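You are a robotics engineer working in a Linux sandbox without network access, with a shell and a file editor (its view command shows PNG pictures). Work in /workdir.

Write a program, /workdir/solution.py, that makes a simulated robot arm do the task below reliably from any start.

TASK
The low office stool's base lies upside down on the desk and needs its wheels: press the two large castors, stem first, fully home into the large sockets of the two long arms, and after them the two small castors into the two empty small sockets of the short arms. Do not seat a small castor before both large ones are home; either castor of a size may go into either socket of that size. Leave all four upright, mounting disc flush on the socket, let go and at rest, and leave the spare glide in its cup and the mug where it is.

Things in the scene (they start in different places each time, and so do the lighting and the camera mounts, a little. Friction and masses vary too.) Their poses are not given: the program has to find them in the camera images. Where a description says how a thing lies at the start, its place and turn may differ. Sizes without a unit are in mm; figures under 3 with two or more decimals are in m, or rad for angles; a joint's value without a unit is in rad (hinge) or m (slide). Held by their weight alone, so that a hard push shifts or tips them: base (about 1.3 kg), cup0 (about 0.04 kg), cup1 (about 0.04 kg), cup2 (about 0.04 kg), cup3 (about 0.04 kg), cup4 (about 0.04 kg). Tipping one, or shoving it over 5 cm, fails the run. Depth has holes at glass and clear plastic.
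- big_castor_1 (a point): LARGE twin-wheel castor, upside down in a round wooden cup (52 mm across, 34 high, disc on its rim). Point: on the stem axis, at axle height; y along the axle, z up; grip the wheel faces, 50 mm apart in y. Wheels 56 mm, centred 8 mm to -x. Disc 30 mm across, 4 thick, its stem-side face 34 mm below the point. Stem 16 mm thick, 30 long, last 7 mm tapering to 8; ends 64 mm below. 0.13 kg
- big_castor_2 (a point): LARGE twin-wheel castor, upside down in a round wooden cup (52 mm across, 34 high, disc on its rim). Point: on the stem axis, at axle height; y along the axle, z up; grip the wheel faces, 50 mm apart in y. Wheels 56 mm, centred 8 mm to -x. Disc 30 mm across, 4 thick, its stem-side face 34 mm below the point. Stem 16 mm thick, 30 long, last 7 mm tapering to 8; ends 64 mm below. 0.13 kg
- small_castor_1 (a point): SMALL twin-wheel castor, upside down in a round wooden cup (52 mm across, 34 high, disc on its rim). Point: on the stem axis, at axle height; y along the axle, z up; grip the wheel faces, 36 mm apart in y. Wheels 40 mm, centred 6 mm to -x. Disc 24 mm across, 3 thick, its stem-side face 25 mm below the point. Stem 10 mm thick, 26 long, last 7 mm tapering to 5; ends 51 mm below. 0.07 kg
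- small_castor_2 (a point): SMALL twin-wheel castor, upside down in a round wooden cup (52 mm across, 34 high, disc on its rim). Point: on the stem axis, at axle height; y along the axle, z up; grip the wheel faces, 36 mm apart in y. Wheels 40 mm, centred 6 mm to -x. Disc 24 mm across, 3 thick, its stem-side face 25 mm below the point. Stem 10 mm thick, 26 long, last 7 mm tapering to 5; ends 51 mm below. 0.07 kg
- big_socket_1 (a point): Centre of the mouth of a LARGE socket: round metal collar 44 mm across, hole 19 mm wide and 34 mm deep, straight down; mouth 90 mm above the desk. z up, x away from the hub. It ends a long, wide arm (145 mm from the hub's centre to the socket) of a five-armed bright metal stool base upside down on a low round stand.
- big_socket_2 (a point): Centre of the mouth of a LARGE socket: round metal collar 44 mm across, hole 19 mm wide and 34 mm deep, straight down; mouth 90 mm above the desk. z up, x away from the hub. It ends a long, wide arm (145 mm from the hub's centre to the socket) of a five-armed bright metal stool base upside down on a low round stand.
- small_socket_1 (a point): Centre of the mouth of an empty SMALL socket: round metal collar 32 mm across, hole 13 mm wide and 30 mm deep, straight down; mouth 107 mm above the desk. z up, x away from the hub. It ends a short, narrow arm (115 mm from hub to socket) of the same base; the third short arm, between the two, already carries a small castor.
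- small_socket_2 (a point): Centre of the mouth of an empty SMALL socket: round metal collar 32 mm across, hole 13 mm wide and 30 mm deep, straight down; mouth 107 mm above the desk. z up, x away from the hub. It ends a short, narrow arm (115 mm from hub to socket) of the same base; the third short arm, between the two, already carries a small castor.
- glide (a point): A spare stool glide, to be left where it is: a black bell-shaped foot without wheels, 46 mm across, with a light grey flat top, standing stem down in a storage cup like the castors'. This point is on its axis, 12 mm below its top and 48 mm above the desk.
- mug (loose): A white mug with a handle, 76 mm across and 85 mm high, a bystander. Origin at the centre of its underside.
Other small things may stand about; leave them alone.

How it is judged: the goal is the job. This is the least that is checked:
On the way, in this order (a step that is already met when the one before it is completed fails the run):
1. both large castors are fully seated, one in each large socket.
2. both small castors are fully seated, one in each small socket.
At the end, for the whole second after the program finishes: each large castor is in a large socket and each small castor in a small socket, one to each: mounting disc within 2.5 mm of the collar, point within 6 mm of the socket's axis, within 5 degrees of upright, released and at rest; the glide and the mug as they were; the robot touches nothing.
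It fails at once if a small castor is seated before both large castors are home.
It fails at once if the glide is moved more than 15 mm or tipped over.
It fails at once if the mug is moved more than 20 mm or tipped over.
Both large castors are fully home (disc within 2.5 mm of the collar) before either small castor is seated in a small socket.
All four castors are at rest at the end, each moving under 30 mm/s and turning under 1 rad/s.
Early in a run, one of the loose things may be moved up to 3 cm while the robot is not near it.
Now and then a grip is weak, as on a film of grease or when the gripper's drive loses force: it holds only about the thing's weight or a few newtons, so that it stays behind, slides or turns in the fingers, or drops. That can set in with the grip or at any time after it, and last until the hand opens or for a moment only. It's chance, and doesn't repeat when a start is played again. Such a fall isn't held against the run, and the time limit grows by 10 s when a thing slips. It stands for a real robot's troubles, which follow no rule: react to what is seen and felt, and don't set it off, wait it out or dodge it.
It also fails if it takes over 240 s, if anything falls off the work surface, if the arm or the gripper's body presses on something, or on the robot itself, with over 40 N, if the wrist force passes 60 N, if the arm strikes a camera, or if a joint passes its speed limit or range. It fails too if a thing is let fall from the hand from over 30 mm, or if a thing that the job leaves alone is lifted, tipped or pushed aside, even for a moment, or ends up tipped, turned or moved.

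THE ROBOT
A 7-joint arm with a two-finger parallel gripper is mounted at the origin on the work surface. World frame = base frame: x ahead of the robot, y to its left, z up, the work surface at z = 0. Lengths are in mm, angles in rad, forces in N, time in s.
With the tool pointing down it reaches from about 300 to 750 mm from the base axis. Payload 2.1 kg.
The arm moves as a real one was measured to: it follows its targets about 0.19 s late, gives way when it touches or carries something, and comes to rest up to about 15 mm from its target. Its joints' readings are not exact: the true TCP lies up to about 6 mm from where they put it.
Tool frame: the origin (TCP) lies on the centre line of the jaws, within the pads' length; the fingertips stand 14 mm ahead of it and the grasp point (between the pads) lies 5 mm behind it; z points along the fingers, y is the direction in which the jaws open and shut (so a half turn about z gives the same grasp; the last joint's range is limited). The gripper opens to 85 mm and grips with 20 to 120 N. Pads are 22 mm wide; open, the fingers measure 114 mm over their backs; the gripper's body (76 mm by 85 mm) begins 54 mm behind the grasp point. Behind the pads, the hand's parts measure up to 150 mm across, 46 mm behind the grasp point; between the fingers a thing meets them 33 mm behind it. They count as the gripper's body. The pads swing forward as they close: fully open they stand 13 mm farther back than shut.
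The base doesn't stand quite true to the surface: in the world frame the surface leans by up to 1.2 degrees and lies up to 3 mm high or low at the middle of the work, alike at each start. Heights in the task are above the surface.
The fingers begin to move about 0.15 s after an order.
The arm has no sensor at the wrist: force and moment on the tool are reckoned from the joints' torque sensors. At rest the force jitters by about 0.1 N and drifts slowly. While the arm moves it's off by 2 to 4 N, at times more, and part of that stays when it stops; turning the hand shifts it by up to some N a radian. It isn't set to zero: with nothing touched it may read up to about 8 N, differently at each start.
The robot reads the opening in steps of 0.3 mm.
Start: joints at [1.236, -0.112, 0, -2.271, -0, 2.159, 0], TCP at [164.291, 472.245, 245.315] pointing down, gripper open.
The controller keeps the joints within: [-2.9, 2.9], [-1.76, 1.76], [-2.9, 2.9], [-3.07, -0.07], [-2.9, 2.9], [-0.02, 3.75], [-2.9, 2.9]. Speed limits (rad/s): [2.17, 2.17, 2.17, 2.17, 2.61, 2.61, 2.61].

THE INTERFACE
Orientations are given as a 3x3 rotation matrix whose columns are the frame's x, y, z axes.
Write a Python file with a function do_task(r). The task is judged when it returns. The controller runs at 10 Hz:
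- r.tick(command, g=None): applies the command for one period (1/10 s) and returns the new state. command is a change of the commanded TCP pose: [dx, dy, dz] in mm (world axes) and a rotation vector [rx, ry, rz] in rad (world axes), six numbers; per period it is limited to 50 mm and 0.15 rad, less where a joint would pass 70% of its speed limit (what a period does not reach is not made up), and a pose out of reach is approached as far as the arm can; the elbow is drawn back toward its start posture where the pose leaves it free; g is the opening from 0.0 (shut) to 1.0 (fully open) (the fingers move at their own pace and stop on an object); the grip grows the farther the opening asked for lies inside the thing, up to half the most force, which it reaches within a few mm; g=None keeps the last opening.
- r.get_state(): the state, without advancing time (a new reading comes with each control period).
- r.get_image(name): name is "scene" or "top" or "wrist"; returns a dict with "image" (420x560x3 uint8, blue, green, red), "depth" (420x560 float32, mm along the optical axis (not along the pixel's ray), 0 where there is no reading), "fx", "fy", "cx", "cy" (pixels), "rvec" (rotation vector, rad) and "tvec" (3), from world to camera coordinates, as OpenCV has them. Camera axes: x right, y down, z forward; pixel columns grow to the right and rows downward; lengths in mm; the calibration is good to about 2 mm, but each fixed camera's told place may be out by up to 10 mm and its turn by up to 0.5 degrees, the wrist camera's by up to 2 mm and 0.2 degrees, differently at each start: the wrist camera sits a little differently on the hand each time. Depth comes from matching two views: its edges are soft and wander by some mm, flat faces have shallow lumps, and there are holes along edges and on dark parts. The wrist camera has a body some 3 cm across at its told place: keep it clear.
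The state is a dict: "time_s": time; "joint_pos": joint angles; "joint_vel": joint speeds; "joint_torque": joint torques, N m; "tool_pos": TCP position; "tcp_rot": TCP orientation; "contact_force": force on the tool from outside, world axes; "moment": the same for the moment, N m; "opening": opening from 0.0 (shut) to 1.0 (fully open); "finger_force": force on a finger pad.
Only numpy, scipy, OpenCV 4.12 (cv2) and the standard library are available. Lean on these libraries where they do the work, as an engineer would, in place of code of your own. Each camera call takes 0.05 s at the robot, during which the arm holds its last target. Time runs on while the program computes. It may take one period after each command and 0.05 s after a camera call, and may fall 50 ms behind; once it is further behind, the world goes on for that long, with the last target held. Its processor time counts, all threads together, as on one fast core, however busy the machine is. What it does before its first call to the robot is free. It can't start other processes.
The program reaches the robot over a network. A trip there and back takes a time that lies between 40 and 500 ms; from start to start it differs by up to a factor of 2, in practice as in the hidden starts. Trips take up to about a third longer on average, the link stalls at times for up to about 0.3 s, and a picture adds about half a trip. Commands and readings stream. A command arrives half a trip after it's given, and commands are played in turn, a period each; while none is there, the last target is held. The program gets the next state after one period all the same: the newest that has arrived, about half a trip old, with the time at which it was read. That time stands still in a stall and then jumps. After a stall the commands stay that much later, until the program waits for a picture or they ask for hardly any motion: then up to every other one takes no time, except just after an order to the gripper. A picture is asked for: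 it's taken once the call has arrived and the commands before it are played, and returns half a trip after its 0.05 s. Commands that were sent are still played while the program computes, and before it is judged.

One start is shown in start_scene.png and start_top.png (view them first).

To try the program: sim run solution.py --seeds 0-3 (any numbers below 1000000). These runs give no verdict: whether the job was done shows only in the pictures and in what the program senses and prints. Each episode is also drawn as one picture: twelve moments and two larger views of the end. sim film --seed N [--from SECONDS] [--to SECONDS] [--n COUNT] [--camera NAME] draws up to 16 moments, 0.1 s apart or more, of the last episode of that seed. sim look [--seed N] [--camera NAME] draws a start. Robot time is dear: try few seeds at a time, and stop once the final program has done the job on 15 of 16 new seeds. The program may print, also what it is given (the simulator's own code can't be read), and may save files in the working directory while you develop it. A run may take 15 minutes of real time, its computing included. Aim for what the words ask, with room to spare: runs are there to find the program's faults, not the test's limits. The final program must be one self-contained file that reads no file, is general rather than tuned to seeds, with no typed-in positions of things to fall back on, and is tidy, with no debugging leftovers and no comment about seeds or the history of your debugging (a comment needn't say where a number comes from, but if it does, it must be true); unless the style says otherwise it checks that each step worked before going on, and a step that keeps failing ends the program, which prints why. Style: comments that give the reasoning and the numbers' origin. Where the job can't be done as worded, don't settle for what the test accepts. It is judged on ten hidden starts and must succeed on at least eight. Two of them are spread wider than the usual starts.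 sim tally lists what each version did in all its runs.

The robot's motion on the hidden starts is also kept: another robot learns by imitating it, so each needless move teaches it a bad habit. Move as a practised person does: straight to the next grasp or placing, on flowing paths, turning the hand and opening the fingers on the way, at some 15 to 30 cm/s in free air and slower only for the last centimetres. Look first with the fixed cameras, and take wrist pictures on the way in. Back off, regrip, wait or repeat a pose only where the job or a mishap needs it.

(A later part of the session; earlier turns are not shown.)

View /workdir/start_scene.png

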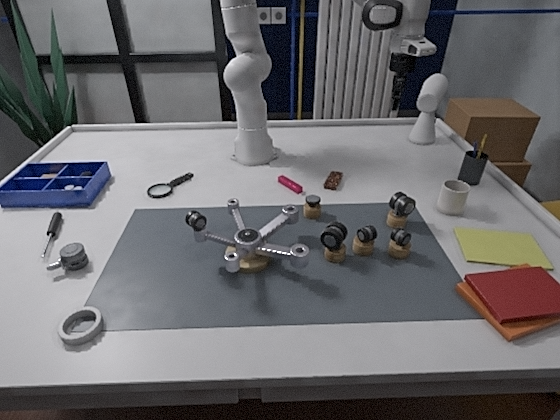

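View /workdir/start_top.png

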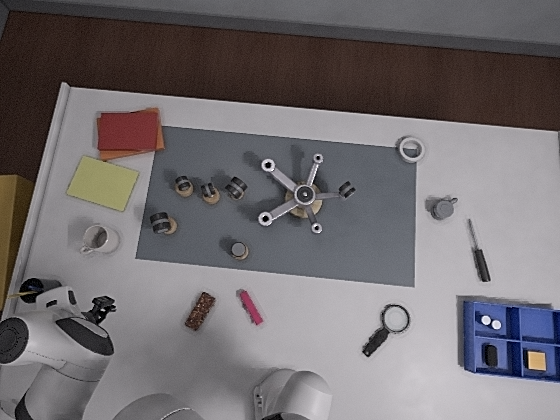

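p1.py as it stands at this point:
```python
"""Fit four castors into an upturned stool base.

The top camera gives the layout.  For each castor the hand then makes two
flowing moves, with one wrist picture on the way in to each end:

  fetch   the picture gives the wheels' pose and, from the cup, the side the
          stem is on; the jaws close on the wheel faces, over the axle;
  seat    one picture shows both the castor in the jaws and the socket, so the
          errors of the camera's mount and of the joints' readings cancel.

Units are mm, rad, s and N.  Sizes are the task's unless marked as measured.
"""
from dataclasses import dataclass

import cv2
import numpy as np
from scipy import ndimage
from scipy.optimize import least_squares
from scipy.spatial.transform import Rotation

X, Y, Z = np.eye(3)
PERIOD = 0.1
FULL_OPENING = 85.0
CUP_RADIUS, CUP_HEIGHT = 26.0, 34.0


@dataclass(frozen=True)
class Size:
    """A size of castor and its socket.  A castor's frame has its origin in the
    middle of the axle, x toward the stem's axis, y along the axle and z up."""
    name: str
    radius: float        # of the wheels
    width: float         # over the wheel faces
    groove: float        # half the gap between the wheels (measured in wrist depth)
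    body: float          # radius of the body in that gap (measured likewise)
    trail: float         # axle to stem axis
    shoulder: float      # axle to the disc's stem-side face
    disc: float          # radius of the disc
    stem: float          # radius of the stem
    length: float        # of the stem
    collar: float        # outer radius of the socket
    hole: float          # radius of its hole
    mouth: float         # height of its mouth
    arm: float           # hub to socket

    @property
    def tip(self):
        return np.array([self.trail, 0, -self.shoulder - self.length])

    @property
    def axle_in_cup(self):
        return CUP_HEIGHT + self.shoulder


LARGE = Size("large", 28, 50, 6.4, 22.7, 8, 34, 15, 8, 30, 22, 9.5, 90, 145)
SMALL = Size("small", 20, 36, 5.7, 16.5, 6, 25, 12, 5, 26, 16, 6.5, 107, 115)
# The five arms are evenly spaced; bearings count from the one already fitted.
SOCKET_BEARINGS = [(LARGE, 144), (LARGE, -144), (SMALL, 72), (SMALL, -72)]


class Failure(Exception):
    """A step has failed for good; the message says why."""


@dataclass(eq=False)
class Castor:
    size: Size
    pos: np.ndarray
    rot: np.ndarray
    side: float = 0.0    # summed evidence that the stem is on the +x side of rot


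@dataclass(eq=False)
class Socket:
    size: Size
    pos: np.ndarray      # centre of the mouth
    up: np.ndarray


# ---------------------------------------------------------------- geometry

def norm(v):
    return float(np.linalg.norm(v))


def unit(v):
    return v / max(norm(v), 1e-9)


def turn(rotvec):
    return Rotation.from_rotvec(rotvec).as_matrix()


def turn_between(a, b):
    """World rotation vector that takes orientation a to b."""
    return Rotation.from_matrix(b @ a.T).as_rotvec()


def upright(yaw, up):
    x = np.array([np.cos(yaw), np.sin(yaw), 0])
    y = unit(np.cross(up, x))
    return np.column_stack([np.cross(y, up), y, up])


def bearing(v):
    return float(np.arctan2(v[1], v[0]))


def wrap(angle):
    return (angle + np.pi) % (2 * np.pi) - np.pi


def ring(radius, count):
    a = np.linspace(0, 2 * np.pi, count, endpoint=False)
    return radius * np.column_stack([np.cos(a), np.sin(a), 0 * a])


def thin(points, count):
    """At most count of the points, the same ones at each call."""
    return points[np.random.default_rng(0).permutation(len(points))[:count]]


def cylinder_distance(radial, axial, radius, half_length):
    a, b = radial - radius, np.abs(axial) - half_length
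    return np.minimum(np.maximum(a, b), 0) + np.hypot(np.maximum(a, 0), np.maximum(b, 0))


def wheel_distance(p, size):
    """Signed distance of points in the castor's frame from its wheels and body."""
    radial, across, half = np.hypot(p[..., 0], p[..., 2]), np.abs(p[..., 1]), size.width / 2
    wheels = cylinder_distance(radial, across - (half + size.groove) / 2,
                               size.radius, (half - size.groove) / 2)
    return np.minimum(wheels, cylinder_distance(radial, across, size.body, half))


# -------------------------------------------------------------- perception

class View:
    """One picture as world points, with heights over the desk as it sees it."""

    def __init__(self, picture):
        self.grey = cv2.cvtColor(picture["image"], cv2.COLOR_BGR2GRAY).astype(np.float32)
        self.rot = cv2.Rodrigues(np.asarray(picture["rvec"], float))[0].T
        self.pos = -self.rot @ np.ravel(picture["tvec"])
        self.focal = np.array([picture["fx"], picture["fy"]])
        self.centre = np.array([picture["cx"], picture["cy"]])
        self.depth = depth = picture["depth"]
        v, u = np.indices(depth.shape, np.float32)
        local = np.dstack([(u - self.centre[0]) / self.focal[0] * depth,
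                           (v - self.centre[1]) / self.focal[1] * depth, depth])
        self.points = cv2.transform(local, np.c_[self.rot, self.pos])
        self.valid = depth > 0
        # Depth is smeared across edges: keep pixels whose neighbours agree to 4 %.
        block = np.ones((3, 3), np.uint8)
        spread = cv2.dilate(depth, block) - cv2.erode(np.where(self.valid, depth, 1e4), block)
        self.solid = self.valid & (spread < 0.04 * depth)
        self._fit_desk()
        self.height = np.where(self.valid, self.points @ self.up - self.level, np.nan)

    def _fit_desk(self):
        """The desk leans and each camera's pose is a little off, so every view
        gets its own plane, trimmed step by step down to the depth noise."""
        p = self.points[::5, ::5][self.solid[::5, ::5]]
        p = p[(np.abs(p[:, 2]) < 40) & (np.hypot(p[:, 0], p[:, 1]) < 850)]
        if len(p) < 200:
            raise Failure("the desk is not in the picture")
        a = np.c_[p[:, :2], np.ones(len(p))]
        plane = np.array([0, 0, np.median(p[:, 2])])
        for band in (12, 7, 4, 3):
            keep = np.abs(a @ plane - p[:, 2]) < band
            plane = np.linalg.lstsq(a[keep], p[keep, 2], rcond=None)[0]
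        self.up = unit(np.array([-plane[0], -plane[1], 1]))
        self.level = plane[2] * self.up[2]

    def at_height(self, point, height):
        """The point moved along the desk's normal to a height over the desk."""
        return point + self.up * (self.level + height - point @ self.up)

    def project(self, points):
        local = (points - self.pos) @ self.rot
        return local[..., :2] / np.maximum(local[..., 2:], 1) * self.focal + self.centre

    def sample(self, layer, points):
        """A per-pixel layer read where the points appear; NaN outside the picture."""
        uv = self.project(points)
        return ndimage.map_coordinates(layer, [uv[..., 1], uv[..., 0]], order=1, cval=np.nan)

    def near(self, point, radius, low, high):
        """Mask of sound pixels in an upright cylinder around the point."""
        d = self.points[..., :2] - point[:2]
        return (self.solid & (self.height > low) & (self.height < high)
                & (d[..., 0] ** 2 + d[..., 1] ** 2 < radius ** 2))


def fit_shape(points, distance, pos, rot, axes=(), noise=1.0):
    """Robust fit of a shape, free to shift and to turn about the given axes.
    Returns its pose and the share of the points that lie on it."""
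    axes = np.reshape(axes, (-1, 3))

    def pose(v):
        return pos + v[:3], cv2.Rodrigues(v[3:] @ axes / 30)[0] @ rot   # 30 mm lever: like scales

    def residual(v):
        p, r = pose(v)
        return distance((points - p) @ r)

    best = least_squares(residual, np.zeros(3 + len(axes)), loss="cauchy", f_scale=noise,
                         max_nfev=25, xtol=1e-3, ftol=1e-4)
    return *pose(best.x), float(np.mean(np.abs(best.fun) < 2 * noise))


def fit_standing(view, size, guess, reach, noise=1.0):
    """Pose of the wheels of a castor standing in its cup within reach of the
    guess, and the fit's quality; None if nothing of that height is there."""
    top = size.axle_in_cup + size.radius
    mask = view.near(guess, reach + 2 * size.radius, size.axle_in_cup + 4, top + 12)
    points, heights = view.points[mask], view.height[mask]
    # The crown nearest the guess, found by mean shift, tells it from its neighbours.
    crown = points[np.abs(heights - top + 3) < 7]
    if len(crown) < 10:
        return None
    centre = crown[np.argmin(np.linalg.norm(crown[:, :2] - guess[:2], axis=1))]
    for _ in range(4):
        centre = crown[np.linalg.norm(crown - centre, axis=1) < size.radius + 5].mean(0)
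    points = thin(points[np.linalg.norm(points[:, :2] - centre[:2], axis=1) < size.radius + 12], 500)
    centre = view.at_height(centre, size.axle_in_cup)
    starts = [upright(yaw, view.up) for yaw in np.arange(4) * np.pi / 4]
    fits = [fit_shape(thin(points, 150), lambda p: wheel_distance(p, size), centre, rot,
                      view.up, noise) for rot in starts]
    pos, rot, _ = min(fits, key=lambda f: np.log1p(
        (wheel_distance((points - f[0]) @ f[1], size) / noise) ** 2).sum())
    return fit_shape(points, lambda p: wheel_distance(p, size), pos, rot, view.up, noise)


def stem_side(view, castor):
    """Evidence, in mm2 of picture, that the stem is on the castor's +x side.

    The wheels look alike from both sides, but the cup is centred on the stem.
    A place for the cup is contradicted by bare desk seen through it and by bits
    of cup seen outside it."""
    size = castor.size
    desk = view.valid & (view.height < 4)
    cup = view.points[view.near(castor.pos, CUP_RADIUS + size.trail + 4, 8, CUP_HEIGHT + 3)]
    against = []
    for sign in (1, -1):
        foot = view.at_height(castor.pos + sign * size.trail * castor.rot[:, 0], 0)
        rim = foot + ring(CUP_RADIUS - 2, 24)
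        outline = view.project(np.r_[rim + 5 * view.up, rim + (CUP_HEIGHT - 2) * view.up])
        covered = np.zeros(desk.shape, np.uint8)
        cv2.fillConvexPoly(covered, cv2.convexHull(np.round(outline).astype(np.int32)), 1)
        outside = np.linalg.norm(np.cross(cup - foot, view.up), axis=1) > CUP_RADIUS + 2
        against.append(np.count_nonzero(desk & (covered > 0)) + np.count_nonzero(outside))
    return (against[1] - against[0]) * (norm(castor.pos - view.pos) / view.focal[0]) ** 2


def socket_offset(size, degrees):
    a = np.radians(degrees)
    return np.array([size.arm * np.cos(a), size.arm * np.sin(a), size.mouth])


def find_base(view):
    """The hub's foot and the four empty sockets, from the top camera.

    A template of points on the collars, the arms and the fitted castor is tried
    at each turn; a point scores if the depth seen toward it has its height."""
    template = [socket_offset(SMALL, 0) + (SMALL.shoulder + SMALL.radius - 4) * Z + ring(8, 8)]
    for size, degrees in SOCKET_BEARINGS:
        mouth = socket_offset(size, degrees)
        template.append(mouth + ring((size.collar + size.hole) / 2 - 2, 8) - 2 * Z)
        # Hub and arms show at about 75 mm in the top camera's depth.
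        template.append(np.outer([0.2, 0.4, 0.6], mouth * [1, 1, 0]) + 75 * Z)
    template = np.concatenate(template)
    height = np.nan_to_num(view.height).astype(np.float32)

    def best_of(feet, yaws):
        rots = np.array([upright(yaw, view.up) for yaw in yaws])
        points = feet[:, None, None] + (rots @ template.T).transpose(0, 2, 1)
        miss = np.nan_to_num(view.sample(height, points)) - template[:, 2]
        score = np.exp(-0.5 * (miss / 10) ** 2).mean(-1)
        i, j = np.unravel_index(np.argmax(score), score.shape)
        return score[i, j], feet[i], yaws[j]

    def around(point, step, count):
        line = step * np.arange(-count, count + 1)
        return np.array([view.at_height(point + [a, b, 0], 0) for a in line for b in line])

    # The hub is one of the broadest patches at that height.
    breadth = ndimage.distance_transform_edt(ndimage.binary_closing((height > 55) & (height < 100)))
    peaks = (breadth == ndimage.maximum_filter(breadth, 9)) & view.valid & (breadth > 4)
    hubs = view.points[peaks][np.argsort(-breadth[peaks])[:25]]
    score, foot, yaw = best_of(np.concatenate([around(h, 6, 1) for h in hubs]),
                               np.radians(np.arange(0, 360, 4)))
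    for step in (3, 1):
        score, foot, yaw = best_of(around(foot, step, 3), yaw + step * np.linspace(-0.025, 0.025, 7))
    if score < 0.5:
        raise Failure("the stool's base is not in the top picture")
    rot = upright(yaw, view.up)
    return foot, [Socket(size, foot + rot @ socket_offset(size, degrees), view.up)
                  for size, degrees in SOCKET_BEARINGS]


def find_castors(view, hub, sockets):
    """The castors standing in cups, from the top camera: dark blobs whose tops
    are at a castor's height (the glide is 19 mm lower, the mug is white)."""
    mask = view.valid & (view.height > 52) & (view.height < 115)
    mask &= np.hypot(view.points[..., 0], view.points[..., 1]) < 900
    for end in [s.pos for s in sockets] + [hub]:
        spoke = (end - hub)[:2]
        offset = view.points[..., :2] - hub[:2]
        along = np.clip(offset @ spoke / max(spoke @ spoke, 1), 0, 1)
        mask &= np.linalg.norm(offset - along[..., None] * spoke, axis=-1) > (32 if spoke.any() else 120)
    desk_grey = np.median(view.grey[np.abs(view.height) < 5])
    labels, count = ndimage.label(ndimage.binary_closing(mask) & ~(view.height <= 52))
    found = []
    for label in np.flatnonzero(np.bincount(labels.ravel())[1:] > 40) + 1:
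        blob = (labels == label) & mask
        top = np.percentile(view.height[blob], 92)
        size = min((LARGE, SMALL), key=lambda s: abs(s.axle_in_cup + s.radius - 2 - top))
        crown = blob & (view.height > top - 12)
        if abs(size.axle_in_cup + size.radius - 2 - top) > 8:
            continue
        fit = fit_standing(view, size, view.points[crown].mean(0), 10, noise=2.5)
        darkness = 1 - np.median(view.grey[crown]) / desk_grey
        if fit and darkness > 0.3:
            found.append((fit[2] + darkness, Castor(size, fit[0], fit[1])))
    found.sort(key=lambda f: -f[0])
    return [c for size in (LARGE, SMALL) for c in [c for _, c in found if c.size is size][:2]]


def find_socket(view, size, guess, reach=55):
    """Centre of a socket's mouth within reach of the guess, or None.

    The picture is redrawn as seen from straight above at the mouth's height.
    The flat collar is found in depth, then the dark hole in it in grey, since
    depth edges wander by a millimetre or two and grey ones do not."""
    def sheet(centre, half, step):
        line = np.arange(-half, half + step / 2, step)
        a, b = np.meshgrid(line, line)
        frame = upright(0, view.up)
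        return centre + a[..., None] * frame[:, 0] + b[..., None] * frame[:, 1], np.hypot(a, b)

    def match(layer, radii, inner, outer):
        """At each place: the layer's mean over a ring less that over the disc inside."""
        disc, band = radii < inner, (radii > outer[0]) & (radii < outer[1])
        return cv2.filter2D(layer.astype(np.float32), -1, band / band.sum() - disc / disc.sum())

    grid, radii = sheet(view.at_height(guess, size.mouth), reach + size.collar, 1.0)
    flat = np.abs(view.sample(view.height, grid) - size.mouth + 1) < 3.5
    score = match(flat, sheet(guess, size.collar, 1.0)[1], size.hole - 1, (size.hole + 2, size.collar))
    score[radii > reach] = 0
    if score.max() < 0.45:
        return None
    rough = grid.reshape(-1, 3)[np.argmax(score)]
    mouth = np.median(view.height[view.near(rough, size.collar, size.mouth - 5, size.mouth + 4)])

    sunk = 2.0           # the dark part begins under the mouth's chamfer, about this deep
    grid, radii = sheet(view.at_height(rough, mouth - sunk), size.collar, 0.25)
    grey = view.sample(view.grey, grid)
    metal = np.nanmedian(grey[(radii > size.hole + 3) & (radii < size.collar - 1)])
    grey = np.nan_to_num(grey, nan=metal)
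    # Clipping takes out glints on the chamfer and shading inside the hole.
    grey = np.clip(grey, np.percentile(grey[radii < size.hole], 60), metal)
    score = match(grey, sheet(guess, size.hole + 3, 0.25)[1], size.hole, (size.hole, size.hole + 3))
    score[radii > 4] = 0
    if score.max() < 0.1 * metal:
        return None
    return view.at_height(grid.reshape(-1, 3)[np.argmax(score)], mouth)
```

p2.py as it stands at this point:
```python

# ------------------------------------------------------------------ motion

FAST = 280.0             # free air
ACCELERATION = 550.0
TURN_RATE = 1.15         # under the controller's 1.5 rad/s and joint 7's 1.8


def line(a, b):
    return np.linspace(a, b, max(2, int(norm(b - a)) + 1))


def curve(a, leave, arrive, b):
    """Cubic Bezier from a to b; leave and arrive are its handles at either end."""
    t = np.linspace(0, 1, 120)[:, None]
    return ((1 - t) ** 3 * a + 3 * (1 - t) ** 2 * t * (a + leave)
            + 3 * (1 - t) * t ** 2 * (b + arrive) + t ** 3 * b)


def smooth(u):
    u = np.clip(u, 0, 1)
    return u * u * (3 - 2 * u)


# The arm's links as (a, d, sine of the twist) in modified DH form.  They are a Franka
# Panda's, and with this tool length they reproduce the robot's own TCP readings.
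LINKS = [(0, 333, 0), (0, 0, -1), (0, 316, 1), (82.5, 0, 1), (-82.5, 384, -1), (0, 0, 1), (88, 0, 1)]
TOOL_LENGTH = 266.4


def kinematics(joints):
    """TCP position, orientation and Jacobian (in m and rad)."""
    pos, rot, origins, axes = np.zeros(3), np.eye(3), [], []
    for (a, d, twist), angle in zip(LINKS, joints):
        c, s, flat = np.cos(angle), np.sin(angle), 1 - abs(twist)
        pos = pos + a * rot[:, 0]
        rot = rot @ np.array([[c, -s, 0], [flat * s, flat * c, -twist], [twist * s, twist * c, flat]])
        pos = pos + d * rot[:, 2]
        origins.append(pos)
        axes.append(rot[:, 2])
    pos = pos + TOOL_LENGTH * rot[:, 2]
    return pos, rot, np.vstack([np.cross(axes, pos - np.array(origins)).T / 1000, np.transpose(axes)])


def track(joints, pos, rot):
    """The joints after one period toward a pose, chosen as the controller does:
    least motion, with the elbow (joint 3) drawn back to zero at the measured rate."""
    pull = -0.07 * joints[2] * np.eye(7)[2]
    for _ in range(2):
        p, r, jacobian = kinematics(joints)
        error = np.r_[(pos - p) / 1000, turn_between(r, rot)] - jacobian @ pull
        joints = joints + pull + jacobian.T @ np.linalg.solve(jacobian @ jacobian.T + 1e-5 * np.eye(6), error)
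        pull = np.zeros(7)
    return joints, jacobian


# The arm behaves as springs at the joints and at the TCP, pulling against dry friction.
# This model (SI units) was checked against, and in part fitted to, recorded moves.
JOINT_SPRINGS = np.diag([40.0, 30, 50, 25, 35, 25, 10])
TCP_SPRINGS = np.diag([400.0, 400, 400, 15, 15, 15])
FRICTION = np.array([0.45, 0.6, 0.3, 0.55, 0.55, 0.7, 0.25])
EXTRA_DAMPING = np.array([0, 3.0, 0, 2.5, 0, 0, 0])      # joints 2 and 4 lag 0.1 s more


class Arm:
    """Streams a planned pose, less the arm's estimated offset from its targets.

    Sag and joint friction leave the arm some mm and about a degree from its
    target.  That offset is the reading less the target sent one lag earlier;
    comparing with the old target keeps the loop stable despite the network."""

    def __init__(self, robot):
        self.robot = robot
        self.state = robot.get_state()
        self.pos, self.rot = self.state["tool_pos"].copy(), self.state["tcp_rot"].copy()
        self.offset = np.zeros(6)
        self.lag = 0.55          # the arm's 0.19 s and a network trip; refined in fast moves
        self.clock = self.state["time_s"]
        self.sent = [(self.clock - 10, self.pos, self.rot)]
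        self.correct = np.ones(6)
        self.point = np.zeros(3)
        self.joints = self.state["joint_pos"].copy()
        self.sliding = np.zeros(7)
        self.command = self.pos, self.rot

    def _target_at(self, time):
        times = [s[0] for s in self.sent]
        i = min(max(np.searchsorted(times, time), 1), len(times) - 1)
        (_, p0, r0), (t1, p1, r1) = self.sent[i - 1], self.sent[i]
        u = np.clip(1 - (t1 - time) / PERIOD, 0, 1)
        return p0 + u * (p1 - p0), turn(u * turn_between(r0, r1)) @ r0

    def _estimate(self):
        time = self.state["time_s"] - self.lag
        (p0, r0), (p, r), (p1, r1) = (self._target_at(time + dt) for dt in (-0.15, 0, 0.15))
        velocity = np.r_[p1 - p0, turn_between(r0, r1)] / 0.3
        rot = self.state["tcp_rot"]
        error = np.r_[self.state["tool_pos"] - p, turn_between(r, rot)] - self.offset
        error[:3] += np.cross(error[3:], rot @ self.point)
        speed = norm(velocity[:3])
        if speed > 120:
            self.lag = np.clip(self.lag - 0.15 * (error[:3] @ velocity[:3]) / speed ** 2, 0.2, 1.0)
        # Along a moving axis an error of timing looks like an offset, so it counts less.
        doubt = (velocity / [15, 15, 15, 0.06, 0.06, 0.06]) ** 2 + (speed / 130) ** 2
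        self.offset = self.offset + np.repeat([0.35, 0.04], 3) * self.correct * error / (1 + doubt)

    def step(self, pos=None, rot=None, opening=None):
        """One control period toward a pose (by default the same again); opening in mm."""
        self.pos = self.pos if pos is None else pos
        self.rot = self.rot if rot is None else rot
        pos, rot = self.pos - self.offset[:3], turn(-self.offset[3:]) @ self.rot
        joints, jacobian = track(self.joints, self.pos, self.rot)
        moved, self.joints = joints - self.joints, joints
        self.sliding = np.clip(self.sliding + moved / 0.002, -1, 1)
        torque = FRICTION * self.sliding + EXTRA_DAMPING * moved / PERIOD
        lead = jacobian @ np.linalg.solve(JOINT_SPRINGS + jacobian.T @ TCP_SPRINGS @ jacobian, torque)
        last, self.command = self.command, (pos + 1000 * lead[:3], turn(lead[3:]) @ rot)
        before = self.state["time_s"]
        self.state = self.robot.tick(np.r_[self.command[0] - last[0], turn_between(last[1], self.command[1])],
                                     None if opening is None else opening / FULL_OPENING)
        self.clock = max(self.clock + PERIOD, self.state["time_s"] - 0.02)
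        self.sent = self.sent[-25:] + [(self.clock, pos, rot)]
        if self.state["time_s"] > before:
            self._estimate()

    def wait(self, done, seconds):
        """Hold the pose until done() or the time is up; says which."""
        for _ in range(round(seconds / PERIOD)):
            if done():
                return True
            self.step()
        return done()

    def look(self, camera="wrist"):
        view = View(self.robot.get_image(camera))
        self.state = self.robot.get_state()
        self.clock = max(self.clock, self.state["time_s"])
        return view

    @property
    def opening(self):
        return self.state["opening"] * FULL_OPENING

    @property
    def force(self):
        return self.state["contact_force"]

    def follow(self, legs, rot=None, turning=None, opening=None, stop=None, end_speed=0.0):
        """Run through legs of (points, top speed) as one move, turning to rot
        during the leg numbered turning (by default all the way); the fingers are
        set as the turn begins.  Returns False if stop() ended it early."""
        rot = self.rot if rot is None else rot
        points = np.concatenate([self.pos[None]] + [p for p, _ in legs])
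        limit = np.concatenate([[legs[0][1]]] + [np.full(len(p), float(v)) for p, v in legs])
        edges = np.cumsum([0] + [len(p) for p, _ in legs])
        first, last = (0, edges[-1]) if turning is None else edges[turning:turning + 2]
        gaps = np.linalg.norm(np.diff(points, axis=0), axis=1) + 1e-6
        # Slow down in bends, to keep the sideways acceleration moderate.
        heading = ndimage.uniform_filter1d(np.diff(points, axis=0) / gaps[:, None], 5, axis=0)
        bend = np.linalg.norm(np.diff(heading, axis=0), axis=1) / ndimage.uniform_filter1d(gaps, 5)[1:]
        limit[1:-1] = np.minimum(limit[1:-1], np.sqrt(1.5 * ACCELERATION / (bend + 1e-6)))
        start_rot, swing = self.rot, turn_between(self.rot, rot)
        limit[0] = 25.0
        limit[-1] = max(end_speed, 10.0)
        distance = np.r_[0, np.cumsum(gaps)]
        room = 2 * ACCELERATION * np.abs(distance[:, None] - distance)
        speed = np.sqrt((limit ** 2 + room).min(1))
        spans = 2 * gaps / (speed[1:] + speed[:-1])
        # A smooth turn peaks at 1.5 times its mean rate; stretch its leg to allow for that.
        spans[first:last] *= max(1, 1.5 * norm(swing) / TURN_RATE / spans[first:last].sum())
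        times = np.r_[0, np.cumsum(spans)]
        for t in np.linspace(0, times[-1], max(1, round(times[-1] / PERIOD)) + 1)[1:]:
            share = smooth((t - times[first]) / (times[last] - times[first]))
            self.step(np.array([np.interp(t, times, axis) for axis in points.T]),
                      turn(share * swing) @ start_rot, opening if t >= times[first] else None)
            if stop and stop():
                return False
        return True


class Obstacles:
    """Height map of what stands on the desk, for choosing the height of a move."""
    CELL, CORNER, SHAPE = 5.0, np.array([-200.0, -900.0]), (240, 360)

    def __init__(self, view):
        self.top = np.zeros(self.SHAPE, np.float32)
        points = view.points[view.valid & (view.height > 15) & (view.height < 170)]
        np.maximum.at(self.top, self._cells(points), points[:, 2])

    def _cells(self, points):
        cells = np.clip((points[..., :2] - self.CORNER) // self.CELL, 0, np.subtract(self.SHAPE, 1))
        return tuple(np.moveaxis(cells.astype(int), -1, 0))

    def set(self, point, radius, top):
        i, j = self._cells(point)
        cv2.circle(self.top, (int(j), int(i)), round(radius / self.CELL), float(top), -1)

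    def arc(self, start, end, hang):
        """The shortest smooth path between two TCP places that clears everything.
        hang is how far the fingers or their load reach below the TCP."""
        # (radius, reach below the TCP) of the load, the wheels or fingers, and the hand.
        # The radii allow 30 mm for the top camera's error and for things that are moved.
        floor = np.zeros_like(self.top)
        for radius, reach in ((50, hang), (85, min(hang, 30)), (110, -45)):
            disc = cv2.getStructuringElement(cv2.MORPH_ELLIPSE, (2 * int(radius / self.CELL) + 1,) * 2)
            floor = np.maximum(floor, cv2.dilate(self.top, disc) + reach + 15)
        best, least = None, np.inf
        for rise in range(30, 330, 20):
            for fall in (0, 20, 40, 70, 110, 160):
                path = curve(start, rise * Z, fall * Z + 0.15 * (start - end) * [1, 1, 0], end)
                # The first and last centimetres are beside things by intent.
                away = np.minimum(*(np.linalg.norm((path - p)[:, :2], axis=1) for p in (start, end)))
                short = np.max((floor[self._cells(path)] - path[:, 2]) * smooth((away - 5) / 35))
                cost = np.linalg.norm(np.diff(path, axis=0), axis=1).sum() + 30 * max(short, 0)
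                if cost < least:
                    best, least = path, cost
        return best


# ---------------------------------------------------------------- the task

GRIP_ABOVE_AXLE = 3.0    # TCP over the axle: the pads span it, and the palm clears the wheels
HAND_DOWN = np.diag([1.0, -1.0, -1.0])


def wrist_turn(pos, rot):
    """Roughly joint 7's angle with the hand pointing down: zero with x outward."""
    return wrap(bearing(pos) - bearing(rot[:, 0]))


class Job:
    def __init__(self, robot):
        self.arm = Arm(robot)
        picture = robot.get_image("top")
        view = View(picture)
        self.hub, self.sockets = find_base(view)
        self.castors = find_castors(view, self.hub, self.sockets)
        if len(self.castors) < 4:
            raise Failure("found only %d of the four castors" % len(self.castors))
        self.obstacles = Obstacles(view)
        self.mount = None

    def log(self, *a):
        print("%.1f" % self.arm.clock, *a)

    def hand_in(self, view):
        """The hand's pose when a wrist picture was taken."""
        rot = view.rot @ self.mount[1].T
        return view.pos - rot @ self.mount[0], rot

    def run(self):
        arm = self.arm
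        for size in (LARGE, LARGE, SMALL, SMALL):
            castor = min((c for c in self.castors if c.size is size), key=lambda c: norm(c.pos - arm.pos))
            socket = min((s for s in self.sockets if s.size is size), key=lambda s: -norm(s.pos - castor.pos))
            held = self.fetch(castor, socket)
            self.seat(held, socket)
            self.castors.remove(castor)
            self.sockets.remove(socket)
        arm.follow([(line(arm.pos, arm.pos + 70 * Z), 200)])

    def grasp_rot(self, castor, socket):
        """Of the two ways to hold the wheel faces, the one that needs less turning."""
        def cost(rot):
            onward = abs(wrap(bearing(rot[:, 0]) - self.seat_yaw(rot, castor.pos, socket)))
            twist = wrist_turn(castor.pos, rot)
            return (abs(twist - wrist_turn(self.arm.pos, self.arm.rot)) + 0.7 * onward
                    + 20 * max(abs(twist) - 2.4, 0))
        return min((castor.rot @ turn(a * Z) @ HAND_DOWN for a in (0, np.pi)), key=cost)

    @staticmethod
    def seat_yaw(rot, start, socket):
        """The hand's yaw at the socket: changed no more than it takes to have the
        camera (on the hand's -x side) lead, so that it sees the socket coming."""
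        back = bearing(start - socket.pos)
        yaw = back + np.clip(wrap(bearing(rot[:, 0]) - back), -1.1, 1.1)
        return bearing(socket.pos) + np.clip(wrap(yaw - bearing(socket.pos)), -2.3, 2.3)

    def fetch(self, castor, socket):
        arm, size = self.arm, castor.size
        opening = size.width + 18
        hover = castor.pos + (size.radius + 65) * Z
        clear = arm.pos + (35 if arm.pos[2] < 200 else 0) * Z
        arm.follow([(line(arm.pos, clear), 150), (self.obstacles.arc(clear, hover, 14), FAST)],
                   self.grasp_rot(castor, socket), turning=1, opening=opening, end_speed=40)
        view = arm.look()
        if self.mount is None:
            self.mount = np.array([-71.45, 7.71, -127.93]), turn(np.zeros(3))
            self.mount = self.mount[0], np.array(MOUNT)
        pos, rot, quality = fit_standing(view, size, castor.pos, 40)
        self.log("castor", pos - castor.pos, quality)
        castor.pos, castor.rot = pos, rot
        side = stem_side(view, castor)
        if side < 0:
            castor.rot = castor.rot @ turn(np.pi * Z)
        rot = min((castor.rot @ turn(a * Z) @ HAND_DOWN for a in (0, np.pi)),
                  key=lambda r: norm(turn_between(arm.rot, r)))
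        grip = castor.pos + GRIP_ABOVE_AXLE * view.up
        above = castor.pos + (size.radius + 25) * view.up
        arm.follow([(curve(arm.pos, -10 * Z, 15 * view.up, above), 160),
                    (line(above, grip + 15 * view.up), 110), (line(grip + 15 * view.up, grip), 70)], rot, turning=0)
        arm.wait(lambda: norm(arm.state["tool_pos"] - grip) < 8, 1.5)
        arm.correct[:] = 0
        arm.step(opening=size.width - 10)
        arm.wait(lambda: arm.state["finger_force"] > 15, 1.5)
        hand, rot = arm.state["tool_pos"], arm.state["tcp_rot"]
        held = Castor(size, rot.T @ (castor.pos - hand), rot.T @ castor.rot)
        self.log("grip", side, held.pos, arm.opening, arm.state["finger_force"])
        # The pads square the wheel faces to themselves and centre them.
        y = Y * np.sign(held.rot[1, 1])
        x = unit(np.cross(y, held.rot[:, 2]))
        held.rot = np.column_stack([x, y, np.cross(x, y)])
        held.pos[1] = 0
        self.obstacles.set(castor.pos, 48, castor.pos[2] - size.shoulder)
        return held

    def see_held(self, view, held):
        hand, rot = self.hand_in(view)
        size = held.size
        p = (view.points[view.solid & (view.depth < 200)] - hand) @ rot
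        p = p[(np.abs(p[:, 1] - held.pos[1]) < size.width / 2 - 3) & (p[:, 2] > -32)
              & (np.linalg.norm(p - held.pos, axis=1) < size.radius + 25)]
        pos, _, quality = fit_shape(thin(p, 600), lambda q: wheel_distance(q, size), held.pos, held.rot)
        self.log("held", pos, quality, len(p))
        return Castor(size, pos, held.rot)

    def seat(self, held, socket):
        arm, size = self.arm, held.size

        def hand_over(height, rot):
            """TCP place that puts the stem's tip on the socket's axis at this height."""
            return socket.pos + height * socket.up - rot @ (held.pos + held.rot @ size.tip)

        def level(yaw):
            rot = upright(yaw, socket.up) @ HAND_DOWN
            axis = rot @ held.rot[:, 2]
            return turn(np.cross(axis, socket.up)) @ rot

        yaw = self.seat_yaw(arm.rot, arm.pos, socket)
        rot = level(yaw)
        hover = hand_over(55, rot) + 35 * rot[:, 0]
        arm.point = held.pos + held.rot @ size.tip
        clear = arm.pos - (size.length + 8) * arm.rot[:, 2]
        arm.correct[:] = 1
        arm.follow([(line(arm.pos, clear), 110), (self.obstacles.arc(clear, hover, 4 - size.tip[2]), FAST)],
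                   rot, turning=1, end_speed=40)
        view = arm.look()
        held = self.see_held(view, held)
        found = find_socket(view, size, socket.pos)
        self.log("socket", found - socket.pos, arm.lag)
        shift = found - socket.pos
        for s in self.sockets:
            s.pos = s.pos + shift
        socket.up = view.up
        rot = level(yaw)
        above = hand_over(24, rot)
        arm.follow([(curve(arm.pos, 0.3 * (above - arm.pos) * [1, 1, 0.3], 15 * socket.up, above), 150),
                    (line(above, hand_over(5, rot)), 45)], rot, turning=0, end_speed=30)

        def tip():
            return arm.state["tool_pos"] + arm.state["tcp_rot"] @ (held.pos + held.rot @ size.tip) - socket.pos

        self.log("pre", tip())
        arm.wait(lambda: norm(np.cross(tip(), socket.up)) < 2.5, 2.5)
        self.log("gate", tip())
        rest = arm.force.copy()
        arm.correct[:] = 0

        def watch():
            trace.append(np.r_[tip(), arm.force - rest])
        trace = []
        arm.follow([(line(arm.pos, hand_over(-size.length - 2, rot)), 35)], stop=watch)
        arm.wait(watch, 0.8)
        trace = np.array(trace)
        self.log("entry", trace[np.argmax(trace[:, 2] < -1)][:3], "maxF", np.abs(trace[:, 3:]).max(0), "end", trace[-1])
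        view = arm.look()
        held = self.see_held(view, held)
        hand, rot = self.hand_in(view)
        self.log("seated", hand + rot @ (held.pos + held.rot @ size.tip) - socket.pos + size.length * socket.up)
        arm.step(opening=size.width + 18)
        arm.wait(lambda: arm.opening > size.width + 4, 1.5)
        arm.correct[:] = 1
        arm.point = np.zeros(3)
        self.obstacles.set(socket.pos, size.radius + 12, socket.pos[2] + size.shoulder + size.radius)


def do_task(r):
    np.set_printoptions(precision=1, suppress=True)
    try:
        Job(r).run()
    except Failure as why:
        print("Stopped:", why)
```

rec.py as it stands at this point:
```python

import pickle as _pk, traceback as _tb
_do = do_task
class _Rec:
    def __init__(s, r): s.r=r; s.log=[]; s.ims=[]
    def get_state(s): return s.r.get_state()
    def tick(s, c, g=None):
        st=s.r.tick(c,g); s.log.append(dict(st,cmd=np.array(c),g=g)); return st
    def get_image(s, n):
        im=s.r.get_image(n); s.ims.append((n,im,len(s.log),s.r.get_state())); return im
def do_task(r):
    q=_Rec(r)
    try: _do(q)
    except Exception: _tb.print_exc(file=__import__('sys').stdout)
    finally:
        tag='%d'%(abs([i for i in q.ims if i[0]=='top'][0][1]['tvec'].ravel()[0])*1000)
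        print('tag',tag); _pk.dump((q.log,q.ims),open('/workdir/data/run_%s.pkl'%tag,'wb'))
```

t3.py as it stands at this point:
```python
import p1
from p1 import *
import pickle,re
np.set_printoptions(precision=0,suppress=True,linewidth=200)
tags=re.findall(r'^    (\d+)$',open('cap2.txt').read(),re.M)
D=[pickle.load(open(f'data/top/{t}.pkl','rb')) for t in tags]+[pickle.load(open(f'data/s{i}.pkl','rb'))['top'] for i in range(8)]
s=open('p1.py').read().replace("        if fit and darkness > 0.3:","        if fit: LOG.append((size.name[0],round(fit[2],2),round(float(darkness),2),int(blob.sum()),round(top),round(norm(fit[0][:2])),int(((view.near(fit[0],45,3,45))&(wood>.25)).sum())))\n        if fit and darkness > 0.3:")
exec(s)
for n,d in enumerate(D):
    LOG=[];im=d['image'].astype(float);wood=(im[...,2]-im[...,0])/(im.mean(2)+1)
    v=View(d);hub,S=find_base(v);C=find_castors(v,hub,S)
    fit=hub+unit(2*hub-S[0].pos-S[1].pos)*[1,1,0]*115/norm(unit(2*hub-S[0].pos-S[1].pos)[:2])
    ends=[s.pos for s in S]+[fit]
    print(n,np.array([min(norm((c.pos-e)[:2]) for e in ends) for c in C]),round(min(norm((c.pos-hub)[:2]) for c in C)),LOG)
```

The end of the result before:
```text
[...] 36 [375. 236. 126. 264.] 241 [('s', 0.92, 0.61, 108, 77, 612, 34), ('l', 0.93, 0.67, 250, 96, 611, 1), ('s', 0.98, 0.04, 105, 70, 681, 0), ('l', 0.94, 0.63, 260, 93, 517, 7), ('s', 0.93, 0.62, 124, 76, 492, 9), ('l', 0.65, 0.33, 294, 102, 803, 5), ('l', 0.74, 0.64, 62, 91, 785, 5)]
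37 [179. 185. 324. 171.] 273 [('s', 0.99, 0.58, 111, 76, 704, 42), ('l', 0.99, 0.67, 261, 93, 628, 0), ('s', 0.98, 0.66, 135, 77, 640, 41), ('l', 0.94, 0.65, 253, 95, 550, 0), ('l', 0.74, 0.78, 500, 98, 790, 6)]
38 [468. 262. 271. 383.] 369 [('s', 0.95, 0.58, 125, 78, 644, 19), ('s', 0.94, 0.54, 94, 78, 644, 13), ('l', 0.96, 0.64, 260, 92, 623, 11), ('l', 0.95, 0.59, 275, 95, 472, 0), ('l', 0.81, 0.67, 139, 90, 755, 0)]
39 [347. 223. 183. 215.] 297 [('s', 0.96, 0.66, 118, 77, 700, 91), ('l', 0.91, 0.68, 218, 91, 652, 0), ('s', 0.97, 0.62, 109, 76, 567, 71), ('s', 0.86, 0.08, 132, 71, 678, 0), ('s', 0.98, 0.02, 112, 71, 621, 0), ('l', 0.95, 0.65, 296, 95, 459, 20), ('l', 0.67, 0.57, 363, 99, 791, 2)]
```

```bash
cd /workdir; cat > solution.py <<'E'
"""Fit four castors into an upturned stool base, the large ones first.

The top camera gives the layout.  For each castor the hand then makes two
flowing moves, with one wrist picture on the way in to each end:

  fetch   the picture gives the wheels' pose and, from the cup, the side the
          stem is on; the jaws close on the wheel faces, over the axle;
  seat    one picture shows both the castor in the jaws and the socket, so the
          errors of the camera's mount and of the joints' readings cancel.
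          Another, before the jaws open, shows that the disc is down.

A castor that slips is looked for and taken again: from its cup, or from the
desk with the hand tilted, so that tilting the other way stands it upright.

Units are mm, rad, s and N.  Sizes are the task's unless marked as measured.
"""
from dataclasses import dataclass, replace
from itertools import product

import cv2
import numpy as np
from scipy import ndimage
from scipy.optimize import least_squares
from scipy.spatial.transform import Rotation

X, Y, Z = np.eye(3)
LEVEL = X + Y            # multiplying by this drops a vector's height
PERIOD = 0.1
FULL_OPENING = 85.0
CUP_RADIUS, CUP_HEIGHT = 26.0, 34.0


@dataclass(frozen=True)
class Size:
    """A size of castor and its socket.  A castor's frame has its origin in the
    middle of the axle, x toward the stem's axis, y along the axle and z up."""
    name: str
    radius: float        # of the wheels
    width: float         # over the wheel faces
    groove: float        # half the gap between the wheels (measured in wrist depth)
    body: float          # radius of the body in that gap (measured likewise)
    trail: float         # axle to stem axis
    shoulder: float      # axle to the disc's stem-side face
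    disc: float          # radius of the disc
    stem: float          # radius of the stem; its last 7 mm taper to half of that
    length: float        # of the stem
    collar: float        # outer radius of the socket
    hole: float          # radius of its hole
    mouth: float         # height of its mouth
    arm: float           # hub to socket

    @property
    def axle_in_cup(self):
        return CUP_HEIGHT + self.shoulder


LARGE = Size("large", 28, 50, 6.4, 22.7, 8, 34, 15, 8, 30, 22, 9.5, 90, 145)
SMALL = Size("small", 20, 36, 5.7, 16.5, 6, 25, 12, 5, 26, 16, 6.5, 107, 115)
# The five arms are evenly spaced; bearings (degrees) count from the one already fitted.
SOCKET_BEARINGS = [(LARGE, 144), (LARGE, -144), (SMALL, 72), (SMALL, -72)]


class Failure(Exception):
    """The job cannot go on; the message says why."""


class Mishap(Exception):
    """A step went wrong, the hand is empty, and the castor can be tried again."""


@dataclass(eq=False)
class Castor:
    size: Size
    pos: np.ndarray
    rot: np.ndarray
    in_cup: bool = True

    @property
    def tip(self):
        return self.pos + self.rot @ [self.size.trail, 0, -self.size.shoulder - self.size.length]

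    def moved(self, pos, rot):
        """The same castor after a rigid motion, e.g. from the hand's frame to the world's."""
        return replace(self, pos=pos + rot @ self.pos, rot=rot @ self.rot)

    def outline(self):
        """Points on the edges of the wheels, the disc and the stem."""
        s = self.size
        rims = [ring(s.radius, 24)[:, [0, 2, 1]] + side * s.width / 2 * Y for side in (-1, 0, 1)]
        stem = [ring(radius, 12) + [s.trail, 0, -s.shoulder - depth] for radius, depth in
                ((s.disc, 0), (s.stem, s.length - 7), (s.stem / 2, s.length))]
        return self.pos + np.concatenate(rims + stem) @ self.rot.T


@dataclass(eq=False)
class Socket:
    size: Size
    pos: np.ndarray      # centre of the mouth
    up: np.ndarray


@dataclass
class Grasp:
    pos: np.ndarray
    rot: np.ndarray
    across: float        # the castor's width between the pads
    opening: float       # of the jaws on the way in and out


# ---------------------------------------------------------------- geometry

def norm(v):
    return float(np.linalg.norm(v))


def unit(v):
    return v / max(norm(v), 1e-9)


def angle(a, b):
    return float(np.arccos(np.clip(a @ b, -1, 1)))


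def turn(rotvec):
    return Rotation.from_rotvec(rotvec).as_matrix()


def turn_between(a, b):
    """World rotation vector that takes orientation a to b."""
    return Rotation.from_matrix(b @ a.T).as_rotvec()


def align(a, b):
    """The least rotation that takes direction a to b."""
    return turn(angle(a, b) * unit(np.cross(a, b)))


def upright(yaw, up):
    y = unit(np.cross(up, [np.cos(yaw), np.sin(yaw), 0]))
    return np.column_stack([np.cross(y, up), y, up])


def bearing(v):
    return float(np.arctan2(v[1], v[0]))


def apart(points, point):
    """Horizontal distance."""
    return np.hypot(points[..., 0] - point[0], points[..., 1] - point[1])


def ring(radius, count):
    a = np.linspace(0, 2 * np.pi, count, endpoint=False)
    return radius * np.column_stack([np.cos(a), np.sin(a), 0 * a])


def thin(points, count):
    """At most count of the points, the same ones at each call."""
    return points[np.random.default_rng(0).permutation(len(points))[:count]]


def cylinder_distance(radial, axial, radius, half_length):
    a, b = radial - radius, np.abs(axial) - half_length
    return np.minimum(np.maximum(a, b), 0) + np.hypot(np.maximum(a, 0), np.maximum(b, 0))


def wheel_distance(p, size):
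    """Signed distance of points in the castor's frame from its wheels and body."""
    radial, across, half = np.hypot(p[..., 0], p[..., 2]), np.abs(p[..., 1]), size.width / 2
    wheels = cylinder_distance(radial, across - (half + size.groove) / 2,
                               size.radius, (half - size.groove) / 2)
    return np.minimum(wheels, cylinder_distance(radial, across, size.body, half))


def stem_distance(p, size):
    """The same for the stem and the disc (3 to 4 mm thick)."""
    radial, depth = np.hypot(p[..., 0] - size.trail, p[..., 1]), -p[..., 2] - size.shoulder
    radius = np.interp(depth, [size.length - 7, size.length], [size.stem, size.stem / 2])
    return np.minimum(cylinder_distance(radial, depth - size.length / 2, radius, size.length / 2),
                      cylinder_distance(radial, depth + 1.75, size.disc, 1.75))


def castor_distance(p, size):
    return np.minimum(wheel_distance(p, size), stem_distance(p, size))


# -------------------------------------------------------------- perception

class View:
    """One picture as world points, with heights over the desk as it sees it."""

    def __init__(self, picture):
        image = picture["image"].astype(np.float32)
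        self.grey = cv2.cvtColor(image, cv2.COLOR_BGR2GRAY)
        self.wooden = image[..., 2] - image[..., 0] > 0.25 * self.grey + 5
        self.rot = cv2.Rodrigues(np.asarray(picture["rvec"], float))[0].T
        self.pos = -self.rot @ np.ravel(picture["tvec"])
        self.focal = np.array([picture["fx"], picture["fy"]])
        self.centre = np.array([picture["cx"], picture["cy"]])
        depth = picture["depth"]
        v, u = np.indices(depth.shape, np.float32)
        local = np.dstack([(u - self.centre[0]) / self.focal[0] * depth,
                           (v - self.centre[1]) / self.focal[1] * depth, depth])
        self.points = cv2.transform(local, np.c_[self.rot, self.pos])
        self.valid = depth > 0
        # Depth is smeared across edges: keep pixels whose neighbours agree to 4 %.
        block = np.ones((3, 3), np.uint8)
        spread = cv2.dilate(depth, block) - cv2.erode(np.where(self.valid, depth, 1e4), block)
        self.solid = self.valid & (spread < 0.04 * depth)
        self._fit_desk()
        self.height = np.where(self.valid, self.points @ self.up - self.level, np.nan)

    def _fit_desk(self):
        """The desk leans and each camera's pose is a little off, so every view
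        gets its own plane, trimmed step by step down to the depth noise."""
        p = self.points[::5, ::5][self.solid[::5, ::5]]
        p = p[(np.abs(p[:, 2]) < 40) & (np.hypot(p[:, 0], p[:, 1]) < 850)]
        self.up, self.level = Z, 0.0
        if len(p) < 200:
            return
        a = np.c_[p[:, :2], np.ones(len(p))]
        plane = np.array([0, 0, np.median(p[:, 2])])
        for band in (12, 7, 4, 3):
            keep = np.abs(a @ plane - p[:, 2]) < band
            plane = np.linalg.lstsq(a[keep], p[keep, 2], rcond=None)[0]
        self.up = unit(np.array([-plane[0], -plane[1], 1]))
        self.level = plane[2] * self.up[2]

    def at_height(self, point, height):
        """The point moved along the desk's normal to a height over the desk."""
        return point + self.up * (self.level + height - point @ self.up)

    def pixel_size(self, point):
        return float((point - self.pos) @ self.rot[:, 2] / self.focal[0])

    def project(self, points):
        local = (points - self.pos) @ self.rot
        return local[..., :2] / np.maximum(local[..., 2:], 1) * self.focal + self.centre

    def sample(self, layer, points):
        """A per-pixel layer read where the points appear; NaN outside the picture."""
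        uv = self.project(points)
        return ndimage.map_coordinates(layer, [uv[..., 1], uv[..., 0]], order=1, cval=np.nan)

    def near(self, point, radius, low, high):
        """Mask of sound pixels in an upright cylinder around the point."""
        mask = self.solid & (self.height > low) & (self.height < high)
        mask[mask] = apart(self.points[mask], point) < radius
        return mask


def fit_castor(points, distance, start, axes=(), noise=1.0):
    """Robust fit of a castor's surface to points, free to shift and to turn about
    the given axes.  Returns it and the share of the points that lie on it."""
    axes = np.reshape(axes, (-1, 3))

    def posed(v):        # turns are scaled by a 30 mm lever to be like the shifts
        return start.pos + v[:3], cv2.Rodrigues(v[3:] @ axes / 30)[0] @ start.rot

    def residual(v):
        pos, rot = posed(v)
        return distance((points - pos) @ rot, start.size)

    best = least_squares(residual, np.zeros(3 + len(axes)), loss="cauchy", f_scale=noise,
                         max_nfev=25, xtol=1e-3, ftol=1e-4)
    pos, rot = posed(best.x)
    return replace(start, pos=pos, rot=rot), float(np.mean(np.abs(best.fun) < 2 * noise))


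def fit_wheels(points, starts, axes, noise=1.0):
    """The best fit of the wheels from several starts."""
    def misfit(c):
        return np.log1p((wheel_distance((points - c.pos) @ c.rot, c.size) / noise) ** 2).sum()

    rough = [fit_castor(thin(points, 150), wheel_distance, s, axes, noise)[0] for s in starts]
    return fit_castor(points, wheel_distance, min(rough, key=misfit), axes, noise)


def find_upright(view, size, guess, axle, reach, noise=1.0):
    """An upright castor near the guess with its axle at the given height, and the
    fit's quality.  Its wheels do not show which side the stem is on."""
    top = axle + size.radius
    mask = view.near(guess, reach + 2 * size.radius, axle + 4, top + 12)
    points, heights = view.points[mask], view.height[mask]
    # The crown nearest the guess, found by mean shift, tells it from its neighbours.
    crown = points[np.abs(heights - top + 3) < 7]
    if len(crown) < 10:
        return None, 0.0
    centre = crown[np.argmin(apart(crown, guess))]
    for _ in range(4):
        centre = crown[apart(crown, centre) < size.radius + 5].mean(0)
    points = thin(points[apart(points, centre) < size.radius + 12], 500)
    starts = [Castor(size, view.at_height(centre, axle), upright(yaw, view.up))
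              for yaw in np.arange(4) * np.pi / 4]
    castor, quality = fit_wheels(points, starts, view.up, noise)
    astray = apart(castor.pos, guess) > reach or norm(castor.pos - view.at_height(castor.pos, axle)) > 4 * noise
    return (None, 0.0) if astray else (castor, quality)


def find_in_cup(view, size, guess):
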